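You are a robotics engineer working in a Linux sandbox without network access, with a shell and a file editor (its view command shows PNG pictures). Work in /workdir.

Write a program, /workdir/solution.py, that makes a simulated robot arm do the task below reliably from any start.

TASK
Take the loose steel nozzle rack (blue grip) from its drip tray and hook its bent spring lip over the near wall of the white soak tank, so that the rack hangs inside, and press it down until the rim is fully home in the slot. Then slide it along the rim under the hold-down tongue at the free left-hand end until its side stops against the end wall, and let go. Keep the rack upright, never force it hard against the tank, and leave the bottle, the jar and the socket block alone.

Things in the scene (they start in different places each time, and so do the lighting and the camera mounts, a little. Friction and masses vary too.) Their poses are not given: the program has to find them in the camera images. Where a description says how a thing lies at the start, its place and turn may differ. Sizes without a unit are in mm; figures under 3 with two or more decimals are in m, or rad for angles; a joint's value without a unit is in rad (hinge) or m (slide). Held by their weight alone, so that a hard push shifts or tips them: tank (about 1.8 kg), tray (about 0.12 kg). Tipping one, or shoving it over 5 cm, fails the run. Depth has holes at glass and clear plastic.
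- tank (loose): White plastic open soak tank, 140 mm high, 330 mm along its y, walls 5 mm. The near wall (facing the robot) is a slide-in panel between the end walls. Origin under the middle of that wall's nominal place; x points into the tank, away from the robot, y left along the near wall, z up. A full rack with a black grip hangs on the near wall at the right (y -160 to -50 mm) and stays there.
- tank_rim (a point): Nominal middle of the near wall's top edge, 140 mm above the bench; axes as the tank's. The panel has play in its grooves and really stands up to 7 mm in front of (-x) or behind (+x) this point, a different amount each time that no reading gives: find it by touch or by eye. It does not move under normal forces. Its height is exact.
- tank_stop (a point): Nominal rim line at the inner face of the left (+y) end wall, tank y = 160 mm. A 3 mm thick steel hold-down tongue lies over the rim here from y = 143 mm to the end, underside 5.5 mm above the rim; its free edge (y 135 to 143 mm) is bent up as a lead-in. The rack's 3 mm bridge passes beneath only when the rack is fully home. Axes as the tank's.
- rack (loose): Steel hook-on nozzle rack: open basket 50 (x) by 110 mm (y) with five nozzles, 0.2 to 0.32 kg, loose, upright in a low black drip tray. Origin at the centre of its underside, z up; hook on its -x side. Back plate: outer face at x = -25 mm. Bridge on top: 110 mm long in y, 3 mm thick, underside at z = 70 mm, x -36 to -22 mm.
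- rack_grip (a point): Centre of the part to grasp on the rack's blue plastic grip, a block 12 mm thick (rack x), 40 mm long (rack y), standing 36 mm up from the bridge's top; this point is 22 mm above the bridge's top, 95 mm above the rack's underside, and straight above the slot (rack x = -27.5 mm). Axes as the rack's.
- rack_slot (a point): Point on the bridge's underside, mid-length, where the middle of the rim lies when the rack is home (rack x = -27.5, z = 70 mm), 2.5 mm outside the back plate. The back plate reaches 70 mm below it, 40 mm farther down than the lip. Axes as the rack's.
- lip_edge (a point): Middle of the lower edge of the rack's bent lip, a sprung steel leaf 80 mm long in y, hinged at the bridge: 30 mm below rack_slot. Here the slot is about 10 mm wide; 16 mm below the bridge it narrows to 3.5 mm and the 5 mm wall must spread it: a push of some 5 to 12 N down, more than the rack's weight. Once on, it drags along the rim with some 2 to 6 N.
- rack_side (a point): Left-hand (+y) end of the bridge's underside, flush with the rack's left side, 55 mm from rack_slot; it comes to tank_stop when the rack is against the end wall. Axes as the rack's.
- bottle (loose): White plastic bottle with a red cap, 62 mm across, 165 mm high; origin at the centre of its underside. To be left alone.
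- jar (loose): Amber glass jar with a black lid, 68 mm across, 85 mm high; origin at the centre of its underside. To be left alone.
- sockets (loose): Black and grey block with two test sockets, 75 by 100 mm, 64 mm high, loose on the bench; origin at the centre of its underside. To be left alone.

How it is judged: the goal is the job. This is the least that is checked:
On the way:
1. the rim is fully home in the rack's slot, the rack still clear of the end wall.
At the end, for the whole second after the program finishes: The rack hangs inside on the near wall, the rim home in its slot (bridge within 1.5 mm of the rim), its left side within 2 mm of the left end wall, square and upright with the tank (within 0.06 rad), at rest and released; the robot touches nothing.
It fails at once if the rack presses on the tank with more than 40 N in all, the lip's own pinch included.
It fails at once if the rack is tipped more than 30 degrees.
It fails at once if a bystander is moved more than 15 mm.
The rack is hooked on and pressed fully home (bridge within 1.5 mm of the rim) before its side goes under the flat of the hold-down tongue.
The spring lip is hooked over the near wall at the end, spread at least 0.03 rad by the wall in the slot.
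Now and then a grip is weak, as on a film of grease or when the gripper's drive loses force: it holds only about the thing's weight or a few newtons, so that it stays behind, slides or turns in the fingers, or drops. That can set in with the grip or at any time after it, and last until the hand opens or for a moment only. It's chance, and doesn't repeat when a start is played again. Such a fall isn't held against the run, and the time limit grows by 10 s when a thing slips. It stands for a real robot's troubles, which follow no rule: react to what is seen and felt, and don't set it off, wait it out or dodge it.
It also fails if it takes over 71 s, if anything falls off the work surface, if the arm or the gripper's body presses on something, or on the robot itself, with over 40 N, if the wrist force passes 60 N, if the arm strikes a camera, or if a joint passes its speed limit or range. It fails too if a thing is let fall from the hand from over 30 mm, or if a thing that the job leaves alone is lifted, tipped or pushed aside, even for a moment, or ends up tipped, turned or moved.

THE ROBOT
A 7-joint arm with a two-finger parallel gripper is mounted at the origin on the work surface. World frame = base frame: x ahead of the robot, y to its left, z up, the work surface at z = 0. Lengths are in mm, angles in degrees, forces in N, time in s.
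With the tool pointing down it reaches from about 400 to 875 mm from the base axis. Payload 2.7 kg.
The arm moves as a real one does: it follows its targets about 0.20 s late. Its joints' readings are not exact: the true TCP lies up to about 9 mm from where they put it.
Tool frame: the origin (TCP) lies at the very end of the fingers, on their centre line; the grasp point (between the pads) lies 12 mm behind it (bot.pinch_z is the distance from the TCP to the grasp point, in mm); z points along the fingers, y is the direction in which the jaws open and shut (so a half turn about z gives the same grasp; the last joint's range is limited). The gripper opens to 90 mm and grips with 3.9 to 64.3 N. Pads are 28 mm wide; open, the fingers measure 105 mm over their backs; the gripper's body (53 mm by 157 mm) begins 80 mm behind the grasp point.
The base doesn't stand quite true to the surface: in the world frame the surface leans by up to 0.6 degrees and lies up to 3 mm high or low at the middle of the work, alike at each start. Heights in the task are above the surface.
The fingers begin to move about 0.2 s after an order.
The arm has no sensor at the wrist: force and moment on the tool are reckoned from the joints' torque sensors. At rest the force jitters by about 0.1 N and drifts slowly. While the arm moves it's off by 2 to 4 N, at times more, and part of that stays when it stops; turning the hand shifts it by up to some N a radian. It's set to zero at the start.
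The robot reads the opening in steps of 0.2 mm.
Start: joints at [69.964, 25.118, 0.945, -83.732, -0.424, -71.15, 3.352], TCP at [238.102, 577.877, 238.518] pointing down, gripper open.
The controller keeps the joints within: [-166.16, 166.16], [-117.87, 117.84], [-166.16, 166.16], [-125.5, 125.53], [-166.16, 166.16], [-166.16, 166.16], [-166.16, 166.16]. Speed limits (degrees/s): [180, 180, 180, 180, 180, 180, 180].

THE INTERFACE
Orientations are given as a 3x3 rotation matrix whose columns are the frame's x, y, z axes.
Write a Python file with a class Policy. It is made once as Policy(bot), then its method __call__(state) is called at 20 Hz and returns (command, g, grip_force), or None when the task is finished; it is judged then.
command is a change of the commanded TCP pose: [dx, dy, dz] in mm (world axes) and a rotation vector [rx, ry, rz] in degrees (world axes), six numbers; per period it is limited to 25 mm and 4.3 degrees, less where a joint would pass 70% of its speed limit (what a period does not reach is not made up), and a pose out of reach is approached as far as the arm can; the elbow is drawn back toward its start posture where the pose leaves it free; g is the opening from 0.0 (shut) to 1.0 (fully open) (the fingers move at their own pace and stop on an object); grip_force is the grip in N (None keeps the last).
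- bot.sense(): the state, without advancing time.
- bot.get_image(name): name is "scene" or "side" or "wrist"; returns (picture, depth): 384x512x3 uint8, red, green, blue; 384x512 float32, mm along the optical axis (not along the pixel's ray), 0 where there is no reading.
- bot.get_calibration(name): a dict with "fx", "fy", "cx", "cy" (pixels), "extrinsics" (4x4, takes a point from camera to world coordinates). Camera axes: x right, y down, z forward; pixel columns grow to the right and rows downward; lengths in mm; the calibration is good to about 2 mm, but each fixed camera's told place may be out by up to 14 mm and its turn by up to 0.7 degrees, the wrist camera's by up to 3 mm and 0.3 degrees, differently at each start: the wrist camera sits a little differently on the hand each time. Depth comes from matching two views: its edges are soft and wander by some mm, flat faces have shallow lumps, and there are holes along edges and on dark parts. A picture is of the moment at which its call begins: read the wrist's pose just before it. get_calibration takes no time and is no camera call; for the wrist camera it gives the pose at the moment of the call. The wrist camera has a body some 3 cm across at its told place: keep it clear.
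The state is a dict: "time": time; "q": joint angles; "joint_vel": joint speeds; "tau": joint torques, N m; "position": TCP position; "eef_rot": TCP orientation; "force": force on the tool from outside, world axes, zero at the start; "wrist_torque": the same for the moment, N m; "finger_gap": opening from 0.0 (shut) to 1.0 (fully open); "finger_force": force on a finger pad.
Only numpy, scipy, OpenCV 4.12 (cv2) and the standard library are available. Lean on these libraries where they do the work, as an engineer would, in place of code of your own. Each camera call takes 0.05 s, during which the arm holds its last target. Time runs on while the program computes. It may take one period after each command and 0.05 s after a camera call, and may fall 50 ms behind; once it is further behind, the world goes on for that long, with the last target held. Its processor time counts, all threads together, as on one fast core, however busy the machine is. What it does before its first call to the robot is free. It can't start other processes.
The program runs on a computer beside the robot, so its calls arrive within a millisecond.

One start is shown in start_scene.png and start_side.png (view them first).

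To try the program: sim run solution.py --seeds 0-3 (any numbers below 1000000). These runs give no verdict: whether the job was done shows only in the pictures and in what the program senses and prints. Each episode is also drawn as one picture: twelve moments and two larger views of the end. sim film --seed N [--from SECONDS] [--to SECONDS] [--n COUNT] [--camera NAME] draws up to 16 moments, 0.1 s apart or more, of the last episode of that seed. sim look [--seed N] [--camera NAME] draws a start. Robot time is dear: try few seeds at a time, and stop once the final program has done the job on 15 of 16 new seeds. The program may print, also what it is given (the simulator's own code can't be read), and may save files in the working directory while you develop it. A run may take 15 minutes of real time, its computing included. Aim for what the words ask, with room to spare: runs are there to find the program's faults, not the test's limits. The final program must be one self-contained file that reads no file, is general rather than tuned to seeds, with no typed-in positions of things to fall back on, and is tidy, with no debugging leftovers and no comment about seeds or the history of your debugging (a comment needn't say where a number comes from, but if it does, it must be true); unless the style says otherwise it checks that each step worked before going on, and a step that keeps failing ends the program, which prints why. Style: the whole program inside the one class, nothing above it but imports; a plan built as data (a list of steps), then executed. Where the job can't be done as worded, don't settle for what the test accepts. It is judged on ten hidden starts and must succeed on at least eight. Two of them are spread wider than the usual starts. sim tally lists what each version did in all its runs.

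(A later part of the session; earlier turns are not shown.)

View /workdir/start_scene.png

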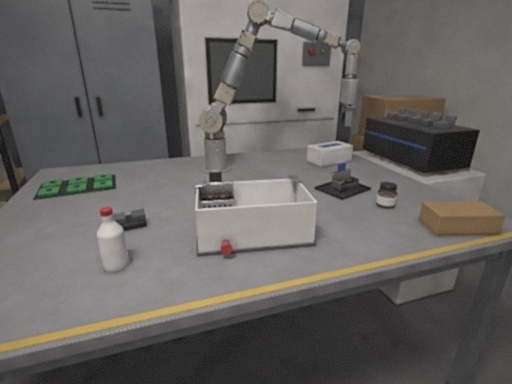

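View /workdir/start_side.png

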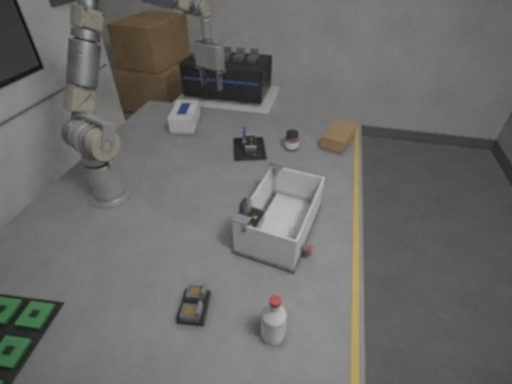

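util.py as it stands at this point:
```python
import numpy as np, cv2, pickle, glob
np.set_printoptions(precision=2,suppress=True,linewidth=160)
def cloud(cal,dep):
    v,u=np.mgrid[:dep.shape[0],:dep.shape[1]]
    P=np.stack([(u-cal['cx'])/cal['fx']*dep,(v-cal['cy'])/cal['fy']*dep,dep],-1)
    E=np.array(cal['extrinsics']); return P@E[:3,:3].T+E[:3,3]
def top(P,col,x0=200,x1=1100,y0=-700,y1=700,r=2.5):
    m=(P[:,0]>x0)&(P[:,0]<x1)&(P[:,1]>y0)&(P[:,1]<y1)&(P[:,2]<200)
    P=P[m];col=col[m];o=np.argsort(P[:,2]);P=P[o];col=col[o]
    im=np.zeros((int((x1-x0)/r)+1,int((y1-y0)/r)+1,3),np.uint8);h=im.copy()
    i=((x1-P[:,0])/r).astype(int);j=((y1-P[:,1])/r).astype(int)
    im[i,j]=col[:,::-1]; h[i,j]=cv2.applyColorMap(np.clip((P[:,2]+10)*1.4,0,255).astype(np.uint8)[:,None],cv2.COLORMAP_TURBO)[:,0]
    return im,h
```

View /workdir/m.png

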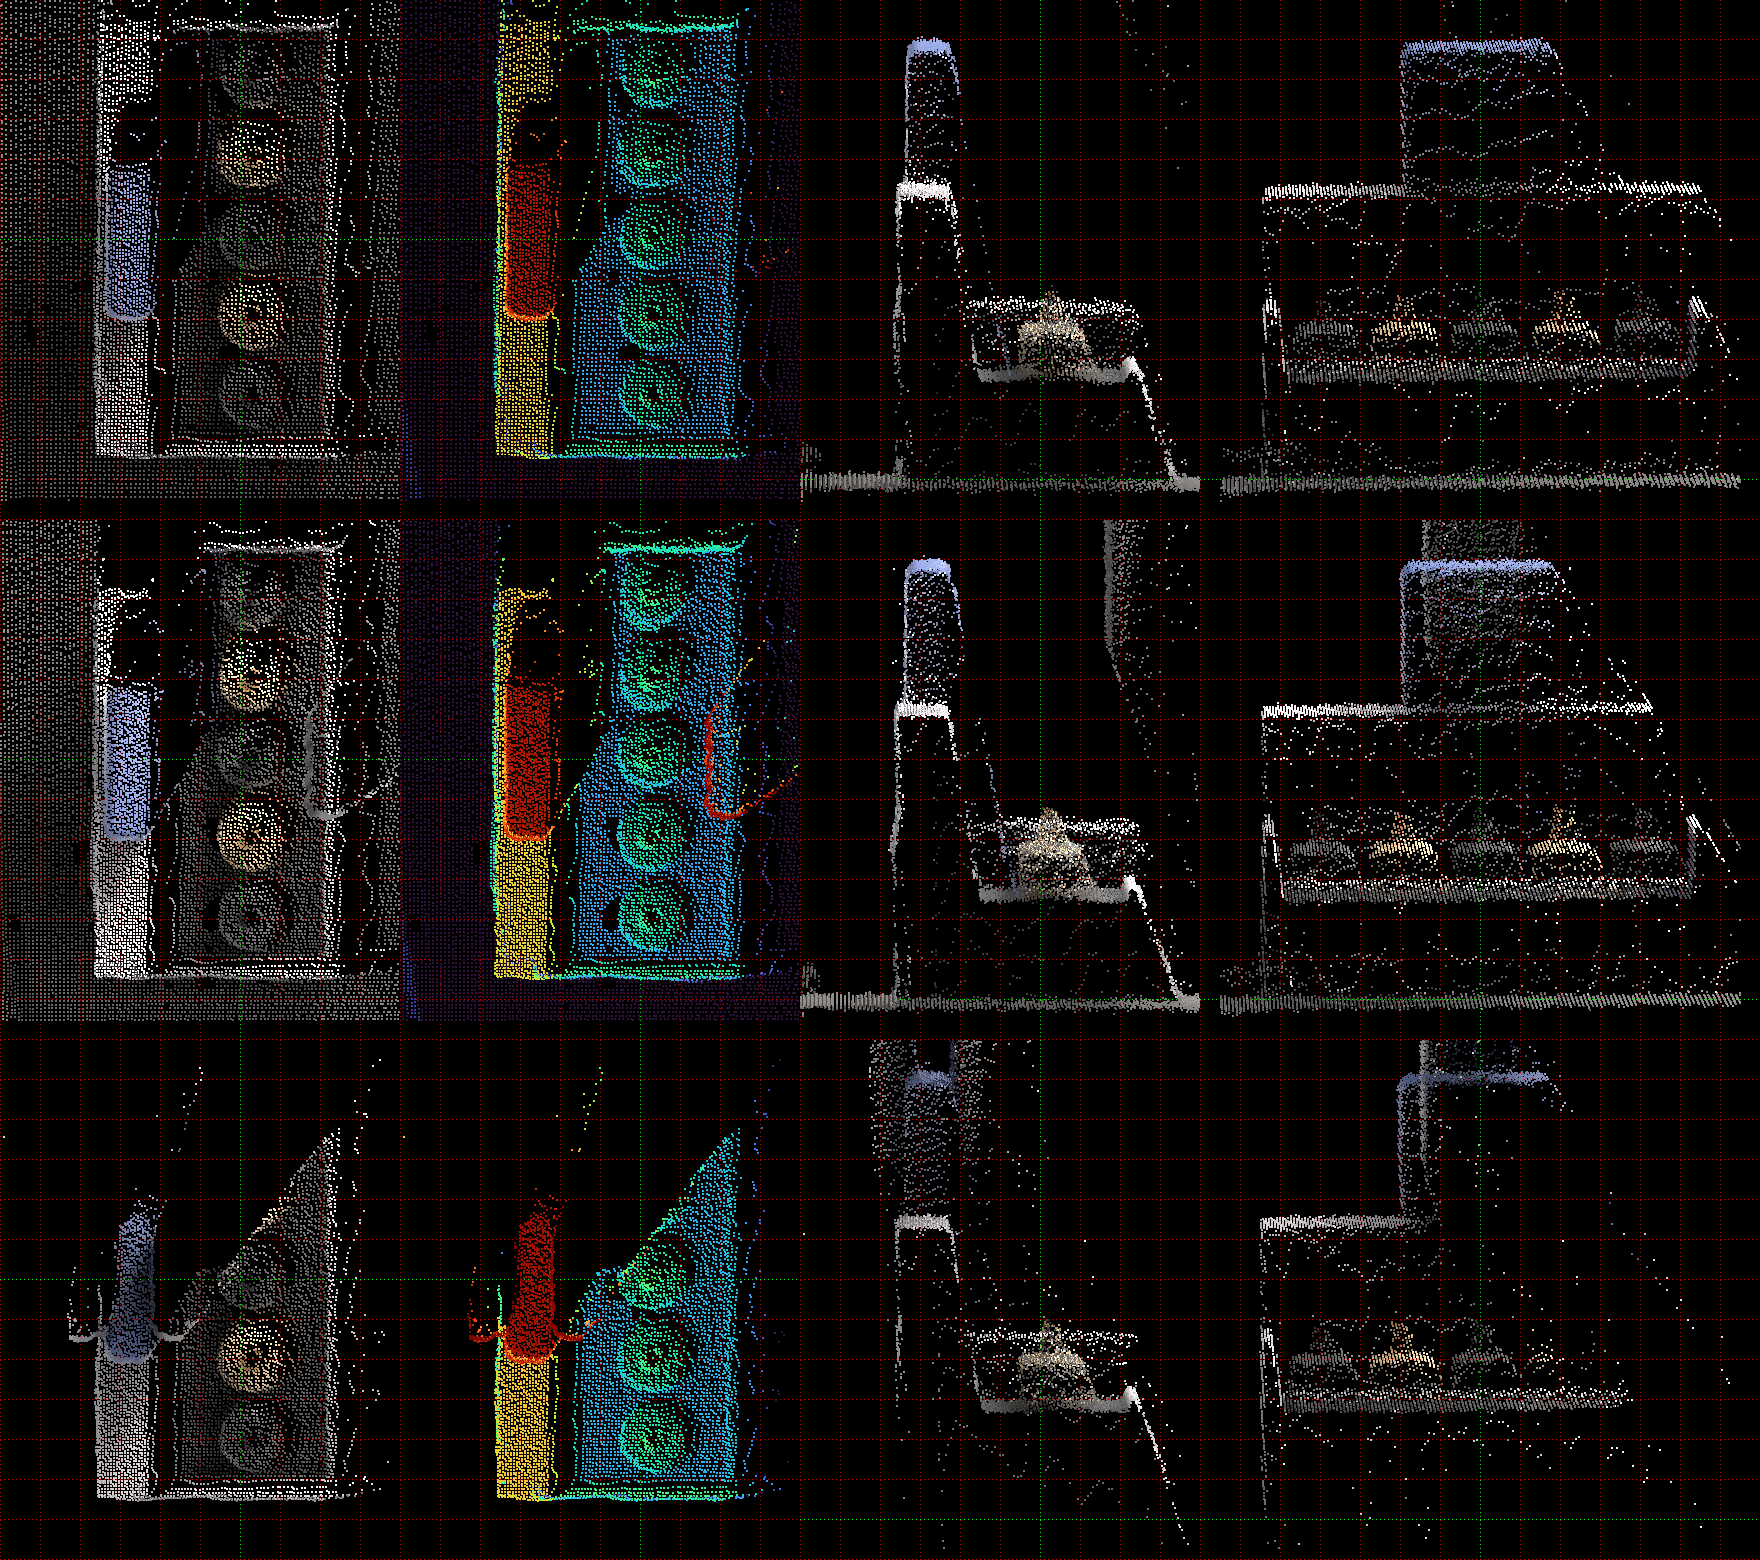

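```bash
cd /workdir; cat > t4.py <<'E'
from util import *
import time
from scipy.spatial.transform import Rotation as Rot
from scipy.optimize import least_squares
S,L=pickle.load(open(glob.glob('data/p1_-1*')[0],'rb'))
def pose(p=(0,0,0),rv=(0,0,0)):
    T=np.eye(4);T[:3,:3]=Rot.from_rotvec(rv,degrees=True).as_matrix();T[:3,3]=p;return T
def into(T,P): return (P-T[:3,3])@T[:3,:3]
def show(T): return np.r_[T[:3,3],Rot.from_matrix(T[:3,:3]).as_rotvec(degrees=True)]
RACK=np.array([[-6,6,-20,20,3,39],[-8.5,5.5,-55,55,0,3],[2.5,5.5,-55,55,-70,0],[2.5,52.5,-55,55,-70,-44],[2.5,52.5,52,55,-70,-25],[2.5,52.5,-55,-52,-70,-25],[49.5,52.5,-55,55,-70,-40]],float)
TANK=np.array([[-2.5,2.5,-160,160,-60,0],[0,170,160,165,-60,0]],float)
def sdf(B,Q):
    d=np.maximum(B[:,0::2]-Q[:,None],Q[:,None]-B[:,1::2])
    return (np.linalg.norm(np.maximum(d,0),axis=2)+np.minimum(d.max(2),0)).min(1)
def fit(B,P,T,sig,gates=(8,3,1.5)):
    Q=into(T,P);x=np.zeros(6)
    for g in gates:
        q=Q[abs(sdf(B,into(pose(x[:3],x[3:]),Q)))<g];q=q[::len(q)//900+1]
        x=least_squares(lambda x:np.r_[sdf(B,into(pose(x[:3],x[3:]),q)),x/sig],x,loss='soft_l1',f_scale=g/3,max_nfev=8,xtol=1e-3,ftol=1e-3).x
    r=sdf(B,into(pose(x[:3],x[3:]),Q))
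    return T@pose(x[:3],x[3:]),(abs(r)<1.5).sum(),len(r)
for k in S:
    c,r,d,st=S[k]
    if k in('scene','over0s','over0d'): continue
    P=cloud(c,d);ok=d>0
    Q=P[ok&(abs(P[...,2])<15)][::20];A=np.c_[Q[:,:2]-st['position'][:2],np.ones(len(Q))];kk=np.ones(len(Q),bool)
    for t in (8,4,2,1.5,1.5):
        cc=np.linalg.lstsq(A[kk],Q[kk,2],rcond=None)[0];kk=abs(A@cc-Q[:,2])<t
    print(k,'table rx,ry',np.degrees([cc[1],-cc[0]]),'z',cc[2].round(1))
    H=np.eye(4);H[:3,:3]=st['eef_rot'];H[:3,3]=st['position']
    t=time.process_time()
    if k.startswith('tank'):
        T=pose((574,-81,140),(0,0,2.3));Q=into(T,P[ok]);m=(Q[:,2]>-6)&(Q[:,2]<6)&(((abs(Q[:,0])<10)&(Q[:,1]>-42)&(Q[:,1]<128))|((Q[:,0]>45)&(Q[:,0]<150)&(abs(Q[:,1]-162)<15)))
        T,n,N=fit(TANK,P[ok][m],T,10);print('     tank',show(T),n,N,time.process_time()-t)
    else:
        Hr=H@pose((0,0,0),(180,0,0))@pose((0,0,0),(0,0,90))
        T=pose((394.5,-442.6,73),(0,0,-6)) if k.startswith('rack') else Hr@pose((0,0,-13))
        Pp=P[ok];Q=into(T,Pp);h=into(H,Pp);I=r[ok].astype(int);blue=I[:,2]-I[:,:2].max(1)>12
        m=(abs(Q[:,0]-22)<45)&(abs(Q[:,1])<70)&(Q[:,2]>-55)&(Q[:,2]<55)&(blue|(h[:,2]>4)|(abs(h[:,0])>20))
        m&=~((Q[:,0]>12)&(Q[:,0]<43)&(abs(Q[:,1])<50)&(Q[:,2]>-42)&(Q[:,2]<-15))
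        T,n,N=fit(RACK,Pp[m],T,10);print('     rack',show(T),'in hand',show(np.linalg.inv(Hr)@T),n,N,time.process_time()-t)
E
OMP_NUM_THREADS=1 python3 t4.py
```

```text
tank0 table rx,ry [0.4  0.61] z -0.0
     tank [574.62 -81.84 140.41   0.31   0.88   2.51] 826 862 0.05756074099999997
tank1 table rx,ry [0.46 0.45] z 0.4
     tank [575.63 -83.42 139.63   0.37   0.03   2.57] 820 841 0.051544005999999976
tank2 table rx,ry [0.45 0.47] z 0.4
     tank [575.14 -80.95 139.81   0.27   4.28   2.49] 1147 1156 0.044385079999999966
rack0 table rx,ry [0.53 0.27] z -0.3
     rack [ 395.09 -441.2    72.77    0.38   -0.96   -6.94] in hand [  -3.15  -17.07 -157.56    0.36   -0.91   -7.  ] 2467 2866 0.14091103700000007
rack1 table rx,ry [0.54 0.28] z -0.1
     rack [ 394.59 -441.65   73.1     0.25   -0.64   -6.24] in hand [ -3.34  -6.93 -68.73   0.31  -0.53  -6.24] 4334 4779 0.162104236
rack2 table rx,ry [0.53 0.26] z -0.1
     rack [ 394.92 -441.78   73.07    0.33   -0.84   -6.15] in hand [  2.88   1.25 -58.91   0.39  -0.96   0.1 ] 4298 4871 0.13030321099999997
rack3 table rx,ry [0.53 0.27] z 0.0
     rack [ 394.58 -441.86   73.17    0.32   -0.58   -6.27] in hand [ -0.15   0.4  -13.72   0.44  -0.58  -0.31] 5993 6699 0.13778541200000016
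grasp table rx,ry [0.53 0.27] z 0.0
     rack [ 394.25 -442.25   75.03    0.16   -1.1    -5.96] in hand [ -0.59   0.08 -12.21   0.32  -1.09   0.01] 4330 4815 0.12304329999999997
lift0 table rx,ry [0.53 0.27] z -0.1
     rack [ 394.34 -441.98  104.71    0.35   -0.96   -6.39] in hand [ -0.27   0.18 -12.03   0.48  -0.96  -0.43] 4261 4730 0.1224444950000001
lift1 table rx,ry [0.55 0.26] z -0.5
     rack [ 393.53 -442.01  264.18    0.3    -0.89   -5.52] in hand [ -1.03   0.01 -12.09   0.41  -0.92   0.45] 4078 4523 0.14103932600000002
over0 table rx,ry [0.51 0.47] z 0.0
     rack [563.67 -36.68 258.87   0.11  -1.15   1.9 ] in hand [ -0.21   0.34 -12.17   0.42  -1.15  -0.48] 3991 4408 0.13548783700000033
over1 table rx,ry [0.48 0.47] z 0.0
     rack [574.02 -35.81 210.24   0.57   2.5    1.94] in hand [-1.42  1.93 -2.71  1.02  3.02 -0.38] 3048 3560 0.15214609999999995
```

```bash
cd /workdir; cat > solution.py <<'E'
from collections import Counter, deque
from types import SimpleNamespace

import cv2
import numpy as np
from scipy import ndimage
from scipy.optimize import least_squares
from scipy.spatial.transform import Rotation


class Policy:
    """Hang the nozzle rack on the tank's near wall and slide it to the left stop.

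    Units are mm, degrees, N and s; poses are 4x4 matrices. The rack's frame lies at
    rack_slot and the tank's on the middle of the real rim, so the rack is home when its
    x and z in the tank's frame are zero. Both are measured with the wrist camera, so most
    of that camera's and the arm's errors cancel between them.
    """

    class Failure(Exception):
        """A step found that it had not worked."""

    DT = 0.05
    MAX_FAILURES = 4

    # Shapes as boxes (x0, x1, y0, y1, z0, z1).
    RACK = np.array([[-6.0, 6.0, -19.5, 19.5, 3, 39],        # grip
                     [-8.5, 5.5, -54.5, 54.5, 0, 3],         # bridge
                     [2.5, 5.5, -54.5, 54.5, -70, 0],        # back plate
                     [2.5, 52.5, -54.5, 54.5, -70, -44],     # basket floor
                     [2.5, 52.5, 52.0, 54.5, -70, -25],      # left end plate
                     [2.5, 52.5, -54.5, -52.0, -70, -25],    # right end plate
                     [49.5, 52.5, -54.5, 54.5, -70, -40]])   # front rail
    TANK = np.array([[-2.5, 2.5, -160, 160, -60, 0],         # near wall
                     [0, 170, 160, 165, -60, 0]])            # left end wall
    RIM_HEIGHT = 140
    GRIP_TOP, GRIP_POINT, LIP_DEPTH, RACK_DEPTH = 39, 24, 30, 70
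    GRIP_THICKNESS = 12
    HOOK_Y = 45         # on the free stretch between the other rack and the tongue
    STOP_Y = 105        # the rack's side is against the end wall

    JAW_RANGE, JAW_NARROW = 90, 36
    GRIP_FORCE = 58
    TRAVEL_HEIGHT = 225     # of the empty hand's fingertips
    CARRY_HEIGHT = 195      # of the carried rack's underside
    MAX_TWIST = 152         # of the hand against the arm's direction

    def __init__(self, bot):
        self.bot = bot
        self.state = bot.sense()
        self.target = self.hand()
        self.opening = self.JAW_RANGE
        self.forces = deque([self.state["force"]], maxlen=3)
        self.side = 1           # +1: the wrist camera is left of the rack; -1: right of it
        self.sites = []         # places where the rack's grip may be, likeliest first
        self.tank = None
        self.rack = None        # the rack's pose when last seen out of the hand
        self.hold = None        # the rack's pose in the hand
        self.jaw_centre = 0.0   # tool y at which the wrist camera sees a held grip
        self.on_rim = False
        self.unloaded = np.zeros(3)

        # A step is followed by the one whose name it returns, or else by the next in the list.
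        self.plan = [
            # name         action           after a failure
            ("scan",       self.scan,       "scan"),
            ("survey",     self.survey,     "scan"),
            ("sight",      self.sight,      "scan"),
            ("grasp",      self.grasp,      "recover"),
            ("lift",       self.lift,       "recover"),
            ("carry",      self.carry,      "recover"),
            ("hook",       self.hook,       "recover"),
            ("press",      self.press,      "recover"),
            ("slide",      self.slide,      "recover"),
            ("release",    self.release,    "release"),
            ("inspect",    self.inspect,    "sight"),
            ("recover",    self.recover,    "recover"),
        ]
        self.commands = self.execute()

    def __call__(self, state):
        self.state = state
        self.forces.append(state["force"])
        command = next(self.commands, None)
        if command is None:
            return None
        return command, self.opening / self.JAW_RANGE, self.GRIP_FORCE

    def execute(self):
        names = [name for name, _, _ in self.plan]
        failures = Counter()
        current = names[0]
        while current != "done":
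            index = names.index(current)
            name, action, fallback = self.plan[index]
            try:
                current = (yield from action()) or names[index + 1]
            except self.Failure as reason:
                failures[name] += 1
                print(f"{self.state['time']:.1f} s: {name} failed: {reason}")
                if failures[name] >= self.MAX_FAILURES:
                    print(f"Giving up: {name} keeps failing.")
                    return
                current = fallback
        print("The rack hangs home against the left end wall.")

    def require(self, condition, reason):
        if not condition:
            raise self.Failure(reason)

    # ------------------------------------------------------------------ steps

    def scan(self):
        """Find the tank and the rack's grip roughly with the fixed cameras."""
        yield from self.wait(0.05)
        views = [self.look(camera) for camera in ("scene", "side")]
        if self.tank is None:
            self.tank = self.rough_tank(views)
        blobs = [blob for view in views for blob in self.grip_candidates(view)]
        for _, place in sorted(blobs, key=lambda blob: -blob[0]):
            if all(np.linalg.norm((place - known)[:2]) > 50 for known in self.sites):
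                self.sites.append(place)
        self.require(self.sites, "no blue grip in sight")
        if self.rack is None:
            self.side = 1 if self.sites[0][1] > 0 else -1

    def survey(self):
        """Measure the rim and the left end wall from above."""
        yield from self.go_over_tank()
        view = self.look()
        try:
            self.tank = self.find_tank(view)
        except self.Failure:
            self.tank = None
            raise

    def sight(self):
        """Look at the likely places in turn until the upright rack is found."""
        self.opening = self.JAW_RANGE
        while self.sites:
            site = self.sites.pop(0)
            yaw = self.yaw(self.tank)
            yield from self.travel(self.pose([*site[:2], self.TRAVEL_HEIGHT], [0, 0, yaw])
                                   @ self.facing() @ self.pose([15, 0, 0]))
            rack = self.find_rack(self.look(), site)
            if rack is None:
                continue
            self.rack = rack
            self.on_rim = self.hooked(rack)
            if abs(self.twist(rack @ self.facing())) > self.MAX_TWIST:
                self.side, self.jaw_centre = -self.side, 0.0
                self.sites.insert(0, rack[:3, 3])
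                return "survey"
            return None
        raise self.Failure("no upright rack found")

    def grasp(self):
        """Take a closer look, then close the jaws across the grip."""
        def approach(height):
            return (self.rack @ self.pose([0, 0, self.GRIP_POINT + height]) @ self.facing()
                    @ self.pose([0, -self.jaw_centre, self.bot.pinch_z]))

        self.hold = None
        above = approach(45)
        if self.inside_tank(self.rack):
            above[2, 3] = max(above[2, 3], self.RIM_HEIGHT + 25)
        yield from self.move(above, speed=200, settle=0.4)
        rack = self.find_rack(self.look(), self.rack[:3, 3])
        self.require(rack is not None, "lost sight of the rack")
        self.rack = rack
        self.opening = self.JAW_NARROW
        yield from self.wait(0.4)
        yield from self.move(approach(20), speed=50, settle=0, limit=10)
        yield from self.move(approach(0), speed=35, settle=0.3, limit=10)
        self.unloaded = self.force()
        self.opening = 0
        yield from self.wait(0.7)
        self.check_jaws()
        self.hold = np.linalg.inv(self.facing()) @ self.pose(
            [0, 0, self.bot.pinch_z - self.GRIP_POINT])
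        self.update_hold(self.look())
        self.jaw_centre = self.hold[1, 3]
        return "press" if self.on_rim else None

    def lift(self):
        """Raise the rack a little, then to carrying height, checking that it comes along."""
        start = self.target.copy()
        full = self.CARRY_HEIGHT + self.RACK_DEPTH - self.rack[2, 3]
        for rise, speed in ((18, 40), (full, 180)):
            yield from self.move(self.pose([0, 0, rise]) @ start, speed=speed, settle=0.3,
                                 limit=14, holding=True)
            self.require(not self.update_hold(self.look()), "the rack slips in the fingers")

    def carry(self):
        """Bring the rack over the free stretch of the rim, its basket just inside the wall."""
        high = self.CARRY_HEIGHT + self.RACK_DEPTH - self.RIM_HEIGHT
        yield from self.move(self.placed([6, self.HOOK_Y, high]), speed=220, settle=0,
                             holding=True)
        yield from self.move(self.placed([6, self.HOOK_Y, self.RACK_DEPTH + 20]), speed=70,
                             settle=0.4, holding=True)
        self.observe()

    def hook(self):
        """Lower the back plate inside the wall, then the lip's mouth over the rim."""
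        for x, z, speed in ((5.5, self.RACK_DEPTH - 6, 25), (2.2, self.LIP_DEPTH + 7, 30),
                            (1.8, self.LIP_DEPTH - 8, 12)):
            yield from self.move(self.placed([x, self.HOOK_Y, z]), speed=speed, settle=0.25,
                                 limit=7, holding=True)
            if z > self.LIP_DEPTH and z < self.RACK_DEPTH - 20:
                self.observe()
                self.unloaded = self.force()
        self.on_rim = True

    def press(self):
        """Push the wall through the lip's throat until the bridge rests on the rim."""
        yield from self.comply(self.pressed_home(), down=15, timeout=8)
        yield from self.comply(self.elapsed(0.4), down=6)
        slipped = self.observe()
        self.require(not slipped, "the rack slips in the fingers")
        gap = self.slot()[2]
        self.require(abs(gap) < 1.5, f"the bridge is {gap:.1f} mm off the rim")

    def slide(self):
        """Slide left along the rim, bearing down lightly, until the end wall is felt."""
        yield from self.comply(lambda: self.slot()[1] > self.STOP_Y - 11, down=5, along=20,
                               timeout=8)
        yield from self.comply(self.met_stop(), down=5, along=5, timeout=6)
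        yield from self.comply(self.elapsed(0.7), down=10)
        yield from self.comply(self.elapsed(0.5), down=2)

    def release(self):
        """Open the jaws and draw the hand up."""
        self.hold_to_rack()
        self.opening = self.JAW_NARROW + 14
        yield from self.wait(0.7)
        self.require(self.gap() > self.JAW_NARROW - 6, "the jaws did not open")
        yield from self.rise()

    def inspect(self):
        """Check from above that the released rack is home and at the stop."""
        yield from self.go_over_tank()
        view = self.look()
        self.sites = [self.rack[:3, 3]]
        rack = self.find_rack(view, self.sites[0])
        self.require(rack is not None, "the rack is not in sight")
        self.tank = self.refine_tank(view, self.tank, rack, free=(0, 1, 2, 5))
        x, y, z = self.into(self.tank, rack[:3, 3])
        self.require(abs(x) < 3 and z < 1.3 and y > self.STOP_Y - 1.6,
                     f"the rack is {z:.1f} mm above home, {self.STOP_Y - y:.1f} mm from the stop")
        return "done"

    def recover(self):
        """Leave the rack supported and let go of it, or back off for another try."""
        yield from self.halt()
        if self.hold is not None and self.holding():
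            self.update_hold(self.look())
            rack = self.hand() @ self.hold
            if self.hooked(rack):
                pass
            elif np.linalg.norm((rack - self.rack)[:2, 3]) < 25:
                yield from self.set_down()
            else:
                yield from self.rise(self.CARRY_HEIGHT + self.RACK_DEPTH - self.hold[2, 3])
                return "carry"
        yield from self.release()
        self.sites = [self.rack[:3, 3]]
        return "sight" if self.hooked(self.rack) or self.rack[2, 3] < 100 else "scan"

    # ------------------------------------------------------------------ contact

    def comply(self, finished, down, along=0.0, timeout=3.0):
        """Bear on the rim with a set force and move along it until finished() is true.

        Across the wall the hand heads for the rim's line, but gives way to a sideways push.
        """
        deadline = self.state["time"] + timeout
        level = self.placed([0, 0, 0])[:3, :3]
        while not finished():
            self.check_jaws()
            self.require(self.state["time"] < deadline, "the rack is stuck")
            load = self.load()
            self.require(np.linalg.norm(load) < 24, "the rack is pushing too hard")
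            goal = self.target.copy()
            goal[:3, :3] = level
            x = self.into(self.tank, (self.target @ self.hold)[:3, 3])[0]
            push = load[0] - np.clip(load[0], -2.5, 2.5)
            velocity = [np.clip(0.8 * push - 1.0 * x, -4, 4), along,
                        np.clip(0.6 * (load[2] - down), -9, 6)]
            goal[:3, 3] += self.tank[:3, :3] @ velocity * self.DT
            yield self.step_to(goal, max_turn=0.15)

    def pressed_home(self):
        """A test for: the rack is at the rim's height and goes no lower under a firm push."""
        heights = deque(maxlen=6)

        def test():
            heights.append(self.slot()[2])
            self.require(heights[-1] > -4, "the hand went down without meeting the rim")
            return (heights[-1] < 2.5 and self.load()[2] > 12 and len(heights) == heights.maxlen
                    and heights[0] - heights[-1] < 0.4)
        return test

    def met_stop(self):
        """A test for: the drag has risen near the end wall, or the wall's place is passed."""
        drags = []

        def test():
            short = self.STOP_Y - self.slot()[1]
            drag = -self.load()[1]
            if short > 3 or len(drags) < 3:
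                drags.append(drag)
                return False
            return drag > np.median(drags) + 4 or short < -2
        return test

    def elapsed(self, duration):
        end = self.state["time"] + duration
        return lambda: self.state["time"] >= end

    def set_down(self):
        """Lower the held rack to where it was picked up."""
        for clearance, speed in ((12, 150), (0, 20)):
            goal = self.target.copy()
            goal[2, 3] += self.rack[2, 3] + clearance - (goal @ self.hold)[2, 3]
            if goal[2, 3] < self.target[2, 3]:
                yield from self.move(goal, speed=speed, settle=0.25, limit=12)
                if self.holding():
                    self.update_hold(self.look())

    def hold_to_rack(self):
        if self.hold is not None:
            self.rack, self.hold = self.hand() @ self.hold, None

    def holding(self):
        return abs(self.gap() - self.GRIP_THICKNESS) < 5

    def check_jaws(self):
        self.require(self.holding(), f"the jaws are {self.gap():.1f} mm apart, not on the grip")

    def gap(self):
        return self.state["finger_gap"] * self.JAW_RANGE

    def force(self):
        return np.mean(self.forces, axis=0)

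    def load(self):
        """The tank's force on the rack, in the tank's axes."""
        return (self.force() - self.unloaded) @ self.tank[:3, :3]

    # ------------------------------------------------------------------ motion

    def step_to(self, goal, max_turn=4.2):
        """One period's command from the present target toward a pose."""
        shift = goal[:3, 3] - self.target[:3, 3]
        turn = self.turn(self.target, goal)
        shift *= min(1.0, 24 / (np.linalg.norm(shift) + 1e-9))
        turn *= min(1.0, max_turn / (np.linalg.norm(turn) + 1e-9))
        self.target = self.displaced(self.target, shift, turn)
        return np.r_[shift, turn]

    def move(self, goal, speed, settle, limit=25, holding=False):
        """Move smoothly to a pose at a mean speed; fail if the force changes by over limit."""
        start = self.target.copy()
        shift, turn = goal[:3, 3] - start[:3, 3], self.turn(start, goal)
        swing = self.azimuth(goal) - self.twist(goal) - self.azimuth(start) + self.twist(start)
        if abs(turn[2] - swing) > 180:      # the short way round would pass the wrist's limit
            turn -= 360 * turn / np.linalg.norm(turn)
        duration = max(np.linalg.norm(shift) / speed, np.linalg.norm(turn) / 54, 0.3)
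        count = int(np.ceil(duration / self.DT))
        before = self.force()
        for i in range(1, count + round(settle / self.DT) + 1):
            u = min(i / count, 1.0)
            u = u * u * (3 - 2 * u)
            yield self.step_to(self.displaced(start, u * shift, u * turn))
            if holding:
                self.check_jaws()
            self.require(np.linalg.norm(self.force() - before) < limit, "met an obstacle")

    def travel(self, goal):
        """Move the empty hand at a safe height."""
        yield from self.rise()
        yield from self.move(goal, speed=270, settle=0.5)

    def go_over_tank(self):
        """Bring the wrist camera over the rim, with the left end wall in view."""
        self.opening = self.JAW_RANGE
        goal = self.tank @ self.pose([-23 * self.side, 72 - 45 * self.side, 0]) @ self.facing()
        goal[2, 3] = self.TRAVEL_HEIGHT
        yield from self.travel(goal)

    def rise(self, height=TRAVEL_HEIGHT):
        if self.target[2, 3] < height - 5:
            goal = self.target.copy()
            goal[2, 3] = height
            yield from self.move(goal, speed=130, settle=0)

    def halt(self):
        """Take the target back to where the hand is, so that it stops pushing."""
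        goal = self.target.copy()
        goal[:3, 3] = self.hand()[:3, 3]
        for _ in range(8):
            yield self.step_to(goal)

    def wait(self, duration):
        for _ in range(round(duration / self.DT)):
            yield np.zeros(6)

    # ------------------------------------------------------------------ vision

    def look(self, camera="wrist"):
        """A picture as world points, with their heights above the bench and their blueness."""
        self.state = self.bot.sense()
        cal = self.bot.get_calibration(camera)
        picture, depth = self.bot.get_image(camera)
        valid = depth > 0
        rows, columns = np.nonzero(valid)
        z = depth[valid]
        points = np.c_[(columns - cal["cx"]) / cal["fx"] * z, (rows - cal["cy"]) / cal["fy"] * z, z]
        extrinsics = np.asarray(cal["extrinsics"])
        points = points @ extrinsics[:3, :3].T + extrinsics[:3, 3]
        colours = picture[valid].astype(np.float32)

        sample, tints = points[::23], colours[::23]
        bench = (np.linalg.norm(sample[:, :2], axis=1) < 950) & (abs(sample[:, 2]) < 35)
        self.require(bench.sum() > 100, f"the {camera} camera does not see the bench")
        sample, tints = sample[bench], tints[bench]
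        design = np.c_[sample[:, :2], np.ones(len(sample))]
        keep = np.ones(len(sample), bool)
        for gate in (12, 6, 3, 2, 1.5, 1.5):
            plane = np.linalg.lstsq(design[keep], sample[keep, 2], rcond=None)[0]
            keep = abs(design @ plane - sample[:, 2]) < gate
        grey = np.median(tints[keep], axis=0) + 1
        colours *= grey.mean() / grey
        excess = colours[:, 2] - np.maximum(colours[:, 0], colours[:, 1])
        return SimpleNamespace(
            points=points, valid=valid, hand=self.hand(),
            heights=points[:, 2] - points[:, :2] @ plane[:2] - plane[2],
            blue=excess > np.maximum(8, 0.13 * colours[:, 2]),
            tilt=np.degrees([plane[1], -plane[0], 0]))

    @staticmethod
    def blue_blobs(view, min_size):
        """Yield the indices of the points in each blue patch that stands above the bench."""
        mask = np.zeros(view.valid.shape, bool)
        mask[view.valid] = view.blue & (view.heights > 60) & (view.heights < 220)
        labels = ndimage.label(mask, np.ones((3, 3)))[0][view.valid]
        for label in np.flatnonzero(np.bincount(labels) >= min_size):
            if label:
                yield np.flatnonzero(labels == label)

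    def grip_candidates(self, view):
        """Yield (score, place) for blue patches in reach; free-standing ones score highest."""
        for blob in self.blue_blobs(view, min_size=5):
            place = np.median(view.points[blob], axis=0)
            if 330 < np.linalg.norm(place[:2]) < 880 and abs(np.arctan2(place[1], place[0])) < 2:
                level = view.points[abs(view.heights - np.median(view.heights[blob])) < 10]
                distance = np.linalg.norm(level[:, :2] - place[:2], axis=1)
                yield len(blob) / (5 + np.sum((distance > 32) & (distance < 60))), place

    def rough_tank(self, views):
        """The tank's frame from the rectangle that its walls' tops make in the fixed views."""
        found = []
        for view in views:
            tops = view.points[abs(view.heights - self.RIM_HEIGHT + 4) < 12, :2]
            tops = tops[abs(np.linalg.norm(tops, axis=1) - 650) < 380]
            cells = ((tops + 1100) / 5).astype(int)
            grid = np.zeros((440, 440), bool)
            grid[tuple(cells.T)] = True
            labels = ndimage.label(ndimage.binary_dilation(grid, iterations=2))[0][tuple(cells.T)]
            for label in np.flatnonzero(np.bincount(labels) > 200):
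                centre, short, long, yaw = self.rectangle(tops[labels == label])
                if 300 < long < 430 and 150 < short < 300:
                    found.append([*centre, yaw])
        self.require(found, "no tank in sight")
        x, y, yaw = np.median(found, axis=0)
        return self.pose([x, y, self.RIM_HEIGHT], [0, 0, yaw]) @ self.pose([-85, 0, 0])

    def find_tank(self, view):
        """The tank's frame from a wrist view, starting from an estimate some 3 cm out."""
        tops = view.points[abs(view.heights - self.RIM_HEIGHT) < 2.5]
        local = self.into(self.tank, tops)
        rim = tops[(abs(local[:, 0]) < 55) & (local[:, 1] > -20) & (local[:, 1] < 105)]
        self.require(len(rim) > 60, "the rim is not in sight")
        dx, dy, x, y = cv2.fitLine(rim[:, :2].astype(np.float32), cv2.DIST_HUBER, 0, .01, .01)[:, 0]
        yaw = (np.degrees(np.arctan2(-dx, dy)) + 90) % 180 - 90
        tank = self.standing([x, y, np.median(rim[:, 2])], yaw, view)
        local = self.into(tank, tops)
        end = local[(local[:, 0] > 50) & (local[:, 0] < 140) & (local[:, 1] > 0), 1]
        self.require(len(end) > 40, "the left end wall is not in sight")
        tank = tank @ self.pose([0, np.median(end) - self.TANK[1, 2:4].mean(), 0])
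        return self.refine_tank(view, tank, None, free=(0, 1, 2, 5))

    def refine_tank(self, view, tank, rack, free):
        """Fit the tank's frame to the bare parts of its walls' tops."""
        x, y, z = self.into(tank, view.points).T
        rim = (abs(x) < 9) & (y > -43) & (y < 130)
        if rack is not None:
            rim &= abs(y - self.into(tank, rack[:3, 3])[1]) > 59
        end = (x > 60) & (x < 150) & (abs(y - 162.5) < 10)
        points = view.points[(rim | end) & (abs(z) < 5)]
        tank, fitting = self.fit(self.TANK, points, tank, free)
        self.require(fitting > 30, "the rim is not where it was expected")
        return tank

    def find_rack(self, view, near):
        """The pose of the upright rack near a place, or None if it is not there."""
        best, best_count = None, 600
        for blob in self.blue_blobs(view, min_size=60):
            points = view.points[blob]
            level = np.percentile(points[:, 2], 85)
            centre, short, long, yaw = self.rectangle(points[abs(points[:, 2] - level) < 4, :2])
            if not (6 < short < 20 and 28 < long < 50) or np.linalg.norm(centre - near[:2]) > 150:
                continue
            for heading in (yaw, yaw + 180):
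                guess = self.standing([*centre, level - self.GRIP_TOP], heading, view)
                rack, count = self.fit(self.RACK, self.rack_points(view, guess), guess, (0, 1, 2, 5))
                if count > best_count:
                    best, best_count = rack, count
        return best

    def rack_points(self, view, rack):
        """The points around the rack, less the nozzles, the fingers and the tank."""
        x, y, z = self.into(rack, view.points).T
        near = (x > -16) & (x < 62) & (abs(y) < 66) & (z > -56) & (z < 52)
        near &= ~((x > 12) & (x < 43) & (abs(y) < 50) & (z > -42) & (z < -15))
        points, blue = view.points[near], view.blue[near]
        x, _, z = self.into(view.hand, points).T
        fingers = (abs(x) < 20) & (z < 4) & ~blue
        x, y, z = self.into(self.tank, points).T
        wall = (abs(x) < 4.5) & (abs(y) < 170) & (z < 1.5)
        corner = (x > -30) & (x < 190) & (z < 16) & (abs(y - 150) < 20) & ((z > 4.5) | (y > 157))
        return points[~(fingers | wall | corner)]

    def update_hold(self, view):
        """Measure the rack's pose in the hand anew; return whether it has slipped."""
        before = view.hand @ self.hold
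        guess = before
        grip = self.into(before, view.points[view.blue])
        grip = grip[(abs(grip[:, 0]) < 12) & (abs(grip[:, 1]) < 60) & (abs(grip[:, 2] - 20) < 45)]
        if len(grip) > 60:
            shift = np.array([0, self.side * (np.percentile(self.side * grip[:, 1], 96) - 19.5),
                              np.percentile(grip[:, 2], 85) - self.GRIP_TOP])
            if np.linalg.norm(shift) > 3:
                guess = before @ self.pose(shift)
        rack, count = self.fit(self.RACK, self.rack_points(view, guess), guess, (0, 1, 2, 3))
        self.require(count > 600, "the rack is not seen in the fingers")
        self.hold = np.linalg.inv(view.hand) @ rack
        return (np.linalg.norm((rack - before)[:3, 3]) > 2
                or np.linalg.norm(self.turn(before, rack)) > 1.5)

    def observe(self):
        """Measure the held rack and the rim in one picture; return whether the rack slipped."""
        view = self.look()
        slipped = self.update_hold(view)
        self.tank = self.refine_tank(view, self.tank, view.hand @ self.hold, free=(0, 2))
        return slipped

    def fit(self, boxes, points, guess, free):
        """Fit a shape to points; return its pose and how many points lie on it.

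        free lists what may change: 0 to 2 the shifts along the shape's axes, 3 to 5 the turns.
        """
        def change(values):
            full = np.zeros(6)
            full[list(free)] = values
            return self.pose(full[:3], full[3:])

        def distances(values, cloud):
            local = self.into(change(values), cloud)[:, None]
            beyond = np.maximum(boxes[:, 0::2] - local, local - boxes[:, 1::2])
            outside = np.linalg.norm(np.maximum(beyond, 0), axis=2)
            return (outside + np.minimum(beyond.max(axis=2), 0)).min(axis=1)

        stride = len(points) // 1200 + 1
        cloud = self.into(guess, points[::stride])
        values = np.zeros(len(free))
        for gate in (8, 3, 1.5):
            close = cloud[abs(distances(values, cloud)) < gate]
            values = least_squares(lambda v: np.r_[distances(v, close), 0.2 * v], values,
                                   loss="soft_l1", f_scale=gate / 3, max_nfev=6, ftol=2e-3).x
        return guess @ change(values), stride * np.sum(abs(distances(values, cloud)) < 1.5)

    # ------------------------------------------------------------------ geometry

    def hand(self):
        hand = self.pose(self.state["position"])
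        hand[:3, :3] = self.state["eef_rot"]
        return hand

    def facing(self):
        """The hand's orientation in the rack's frame: pointing down, jaws across the grip."""
        return self.pose(turn=[0, 0, 90 * self.side]) @ self.pose(turn=[180, 0, 0])

    def placed(self, place):
        """The hand's pose that puts the held rack square at a place in the tank's frame."""
        return self.tank @ self.pose(place) @ np.linalg.inv(self.hold)

    def slot(self):
        """Where the held rack is in the tank's frame."""
        return self.into(self.tank, (self.hand() @ self.hold)[:3, 3])

    def hooked(self, rack):
        x, y, z = self.into(self.tank, rack[:3, 3])
        return abs(x) < 6 and abs(y) < 120 and -6 < z < self.LIP_DEPTH - 5

    def inside_tank(self, rack):
        x, y, _ = self.into(self.tank, rack[:3, 3])
        return 0 < x < 190 and abs(y) < 160

    def standing(self, place, yaw, view):
        """A pose that stands square on the bench as the view shows it."""
        return self.pose(place, view.tilt) @ self.pose(turn=[0, 0, yaw])

    def twist(self, hand):
        """About the last joint's angle for a hand that points down."""
        return (self.azimuth(hand) - self.yaw(hand) + 180) % 360 - 180

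    def displaced(self, start, shift, turn):
        result = self.pose(turn=turn) @ start
        result[:3, 3] = start[:3, 3] + shift
        return result

    @staticmethod
    def rectangle(points):
        """Centre, short side, long side and the short side's heading (within 90 degrees)."""
        centre, (a, b), angle = cv2.minAreaRect(points.astype(np.float32))
        heading = angle if a < b else angle + 90
        return np.array(centre), min(a, b), max(a, b), (heading + 90) % 180 - 90

    @staticmethod
    def pose(place=(0, 0, 0), turn=(0, 0, 0)):
        result = np.eye(4)
        result[:3, :3] = Rotation.from_rotvec(turn, degrees=True).as_matrix()
        result[:3, 3] = place
        return result

    @staticmethod
    def into(frame, points):
        return (points - frame[:3, 3]) @ frame[:3, :3]

    @staticmethod
    def turn(start, end):
        return Rotation.from_matrix(end[:3, :3] @ start[:3, :3].T).as_rotvec(degrees=True)

    @staticmethod
    def yaw(frame):
        return np.degrees(np.arctan2(frame[1, 0], frame[0, 0]))

    @staticmethod
    def azimuth(frame):
        return np.degrees(np.arctan2(frame[1, 3], frame[0, 3]))
E
cat > devtail.py <<'E'


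import pickle, time
np.set_printoptions(precision=2, suppress=True, linewidth=170)
_Base = Policy
class Policy(_Base):
    def __init__(s, bot):
        s.log=[]; s.shots=[]; s.cur=''; s.tag=None; s.ff=None
        class B:
            pinch_z=bot.pinch_z
            sense=staticmethod(bot.sense); get_calibration=staticmethod(bot.get_calibration)
            @staticmethod
            def get_image(n):
                st=bot.sense();c=bot.get_calibration(n);r,d=bot.get_image(n);s.shots.append((s.cur,n,c,r,d,st));return r,d
        super().__init__(B)
        def wrap(n,a):
            def f():
                s.cur=n
                try: return (yield from a())
                finally:
                    o=f'  [{s.state["time"]:.1f}] {n}'
                    if n in('scan','survey') and s.tank is not None: o+=f' tank {s.sh(s.tank)} side {s.side} sites {np.round(s.sites).tolist()}'
                    if n=='sight' and s.rack is not None: o+=f' rack {s.sh(s.rack)}'
                    if s.hold is not None: o+=f' hold {s.sh(s.facing()@s.hold)} slot {s.slot()} load {s.load()} gap {s.gap():.1f} ff {s.state["finger_force"]:.0f}'
                    if n=='inspect' and s.last is not None: o+=f' rel {s.sh(np.linalg.inv(s.tank)@s.last)} tank {s.sh(s.tank)}'
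                    print(o)
                    if n=='scan' and s.tag is None and s.tank is not None: s.tag='%d_%d'%tuple(s.tank[:2,3]); print('  tag',s.tag)
                    if n in ('hook','slide'): s.dump(False)
            return f
        s.plan=[(n,wrap(n,a),f) for n,a,f in s.plan]
    def find_rack(s,*a):
        s.last=super().find_rack(*a);return s.last
    def dump(s,full=True):
        pickle.dump((s.log,s.shots if full else []),open(f'data/run_{s.tag}.pkl','wb'))
    def sh(s,T): return np.r_[T[:3,3],Rotation.from_matrix(T[:3,:3]).as_rotvec(degrees=True)]
    def __call__(s,st):
        o=super().__call__(st)
        s.log.append((s.cur,st,s.target.copy(),s.tank,s.hold,s.unloaded))
        if o is None: s.dump()
        elif 'HACK' in globals(): o=HACK(s,o)
        return o
E
cat > dev.sh <<'E'
#!/bin/bash
cat solution.py devtail.py ${2:-/dev/null} > dev.py; sim run dev.py --seeds $1
E
chmod +x dev.sh; ./dev.sh 2-3
```

```text
seed 2: ran (15.05 s)
  peaks (forces smoothed over 0.04 s; joint_speed as a share of its limit): {'wrist_N': 48.2, 'joint_speed': 0.31}
  printed:
      [0.1] scan tank [495.72  26.48 140.     0.     0.   -11.75] side 1 sites [[530.0, 410.0, 97.0], [71.0, 624.0, 95.0]]
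      tag 495_26
      [2.8] survey tank [499.73  12.71 139.89   0.33   0.45 -11.74] side 1 sites [[530.0, 410.0, 97.0], [71.0, 624.0, 95.0]]
      [4.8] sight rack [525.8  410.05  74.81   0.25   0.51  -5.99]
      [8.3] grasp hold [  1.15  -0.24 -13.24  -0.31  -0.     0.  ] slot [-53.05 393.54 -67.6 ] load [ 0.49  0.03 -1.26] gap 11.9 ff 58
      [9.1] lift hold [-0.34 -0.43 -3.32 -0.11  0.    0.  ] slot [-55.   393.12 -41.08] load [ 2.57 -0.4  -3.63] gap 11.9 ff 21
    9.1 s: lift failed: the rack slips in the fingers
      [10.7] recover hold [-1.62 -0.33 -5.09  0.19  0.    0.  ] slot [-55.46 394.03 -55.85] load [ 0.24 -5.81 12.28] gap 11.9 ff 58
    10.7 s: recover failed: met an obstacle
      [11.7] recover hold [-1.62 -0.21 -5.07  0.06  0.    0.  ] slot [-55.44 394.13 -55.91] load [-3.01 -8.46 31.66] gap 11.9 ff 58
    11.7 s: recover failed: met an obstacle
      [12.7] recover hold [-1.47 -0.33 -5.11  0.11  0.    0.  ] slot [-54.88 394.55 -55.95] load [-4.07 -9.86 33.92] gap 11.9 ff 58
    12.7 s: recover failed: met an obstacle
      [13.8] recover hold [-2.03 -0.33 -5.04  0.07  0.    0.  ] slot [-54.87 395.2  -55.9 ] load [-2.93 -8.22 34.32] gap 11.9 ff 58
    13.8 s: recover failed: met an obstacle
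    Giving up: recover keeps failing.
seed 3: ran (33.41 s, 0.11 s of it while the program computed)
  peaks (forces smoothed over 0.04 s; joint_speed as a share of its limit): {'wrist_N': 58.86, 'joint_speed': 0.24}
  printed:
      [0.1] scan tank [576.48 -80.47 140.     0.     0.     1.44] side -1 sites [[401.0, -445.0, 91.0], [72.0, 617.0, 80.0]]
      tag 576_-80
      [3.5] survey tank [575.97 -83.2  139.46   0.44   0.45   2.38] side -1 sites [[401.0, -445.0, 91.0], [72.0, 617.0, 80.0]]
      [6.1] sight rack [ 395.68 -442.23   73.54    0.51    0.29   -5.45]
      [9.7] grasp hold [ -0.55  -0.94 -11.61   0.09   0.     0.  ] slot [-196.06 -352.04  -64.68] load [-1.94  3.61 11.07] gap 11.9 ff 58
      [10.1] lift hold [ -0.55  -0.94 -11.61   0.09   0.     0.  ] slot [-197.08 -350.87  -60.83] load [-0.03  0.16 -2.56] gap 11.9 ff 58
    10.1 s: lift failed: met an obstacle
      [12.9] recover
      [13.7] sight rack [ 394.5  -441.05   73.31    0.56    0.28   -5.65]
      [17.3] grasp hold [ -0.47  -0.66 -13.23   0.07   0.     0.  ] slot [-195.86 -350.97  -64.81] load [ 0.1   0.2  -0.71] gap 11.9 ff 7
      [18.1] lift hold [ -3.5    0.27 -17.87  -0.11  -0.     0.  ] slot [-198.98 -349.07  -52.64] load [ 0.05  1.04 -1.81] gap 11.9 ff 6
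    18.1 s: lift failed: the rack slips in the fingers
      [21.2] recover
      [22.0] sight rack [ 397.75 -440.66   73.37    0.55    0.28   -5.36]
      [25.5] grasp hold [ -0.84  -0.33 -13.38   0.17  -0.     0.  ] slot [-194.   -350.61  -64.78] load [0.42 1.18 0.44] gap 11.9 ff 58
      [26.3] lift hold [ -3.23  -0.17 -10.26   1.09  -0.    -0.  ] slot [-196.13 -349.04  -45.17] load [ 0.04  0.92 -4.54] gap 11.9 ff 58
    26.3 s: lift failed: the rack slips in the fingers
      [27.8] recover hold [-5.11 -0.34 -1.2   0.13 -0.   -0.  ] slot [-198.18 -349.56  -52.67] load [-2.37  1.53 11.22] gap 11.9 ff 58
    27.8 s: recover failed: met an obstacle
      [29.5] recover hold [-4.78 -0.29 -1.21  0.09 -0.   -0.  ] slot [-197.43 -350.39  -52.8 ] load [-6.43  8.5  39.02] gap 11.9 ff 58
    29.5 s: recover failed: met an obstacle
      [30.5] recover hold [-4.92 -0.23 -1.38  0.02 -0.    0.  ] slot [-197.45 -350.55  -52.98] load [-5.86  9.51 44.58] gap 11.9 ff 58
    30.5 s: recover failed: met an obstacle
      [32.1] recover hold [-4.8  -0.21 -1.28  0.14 -0.    0.  ] slot [-197.32 -350.55  -52.85] load [-5.12  8.57 38.64] gap 11.9 ff 58
    32.1 s: recover failed: met an obstacle
    Giving up: recover keeps failing.
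seed 2 drawn, picture: /workdir/pics/film_12_2.png
seed 3 drawn, picture: /workdir/pics/film_12_3.png
2 run
```

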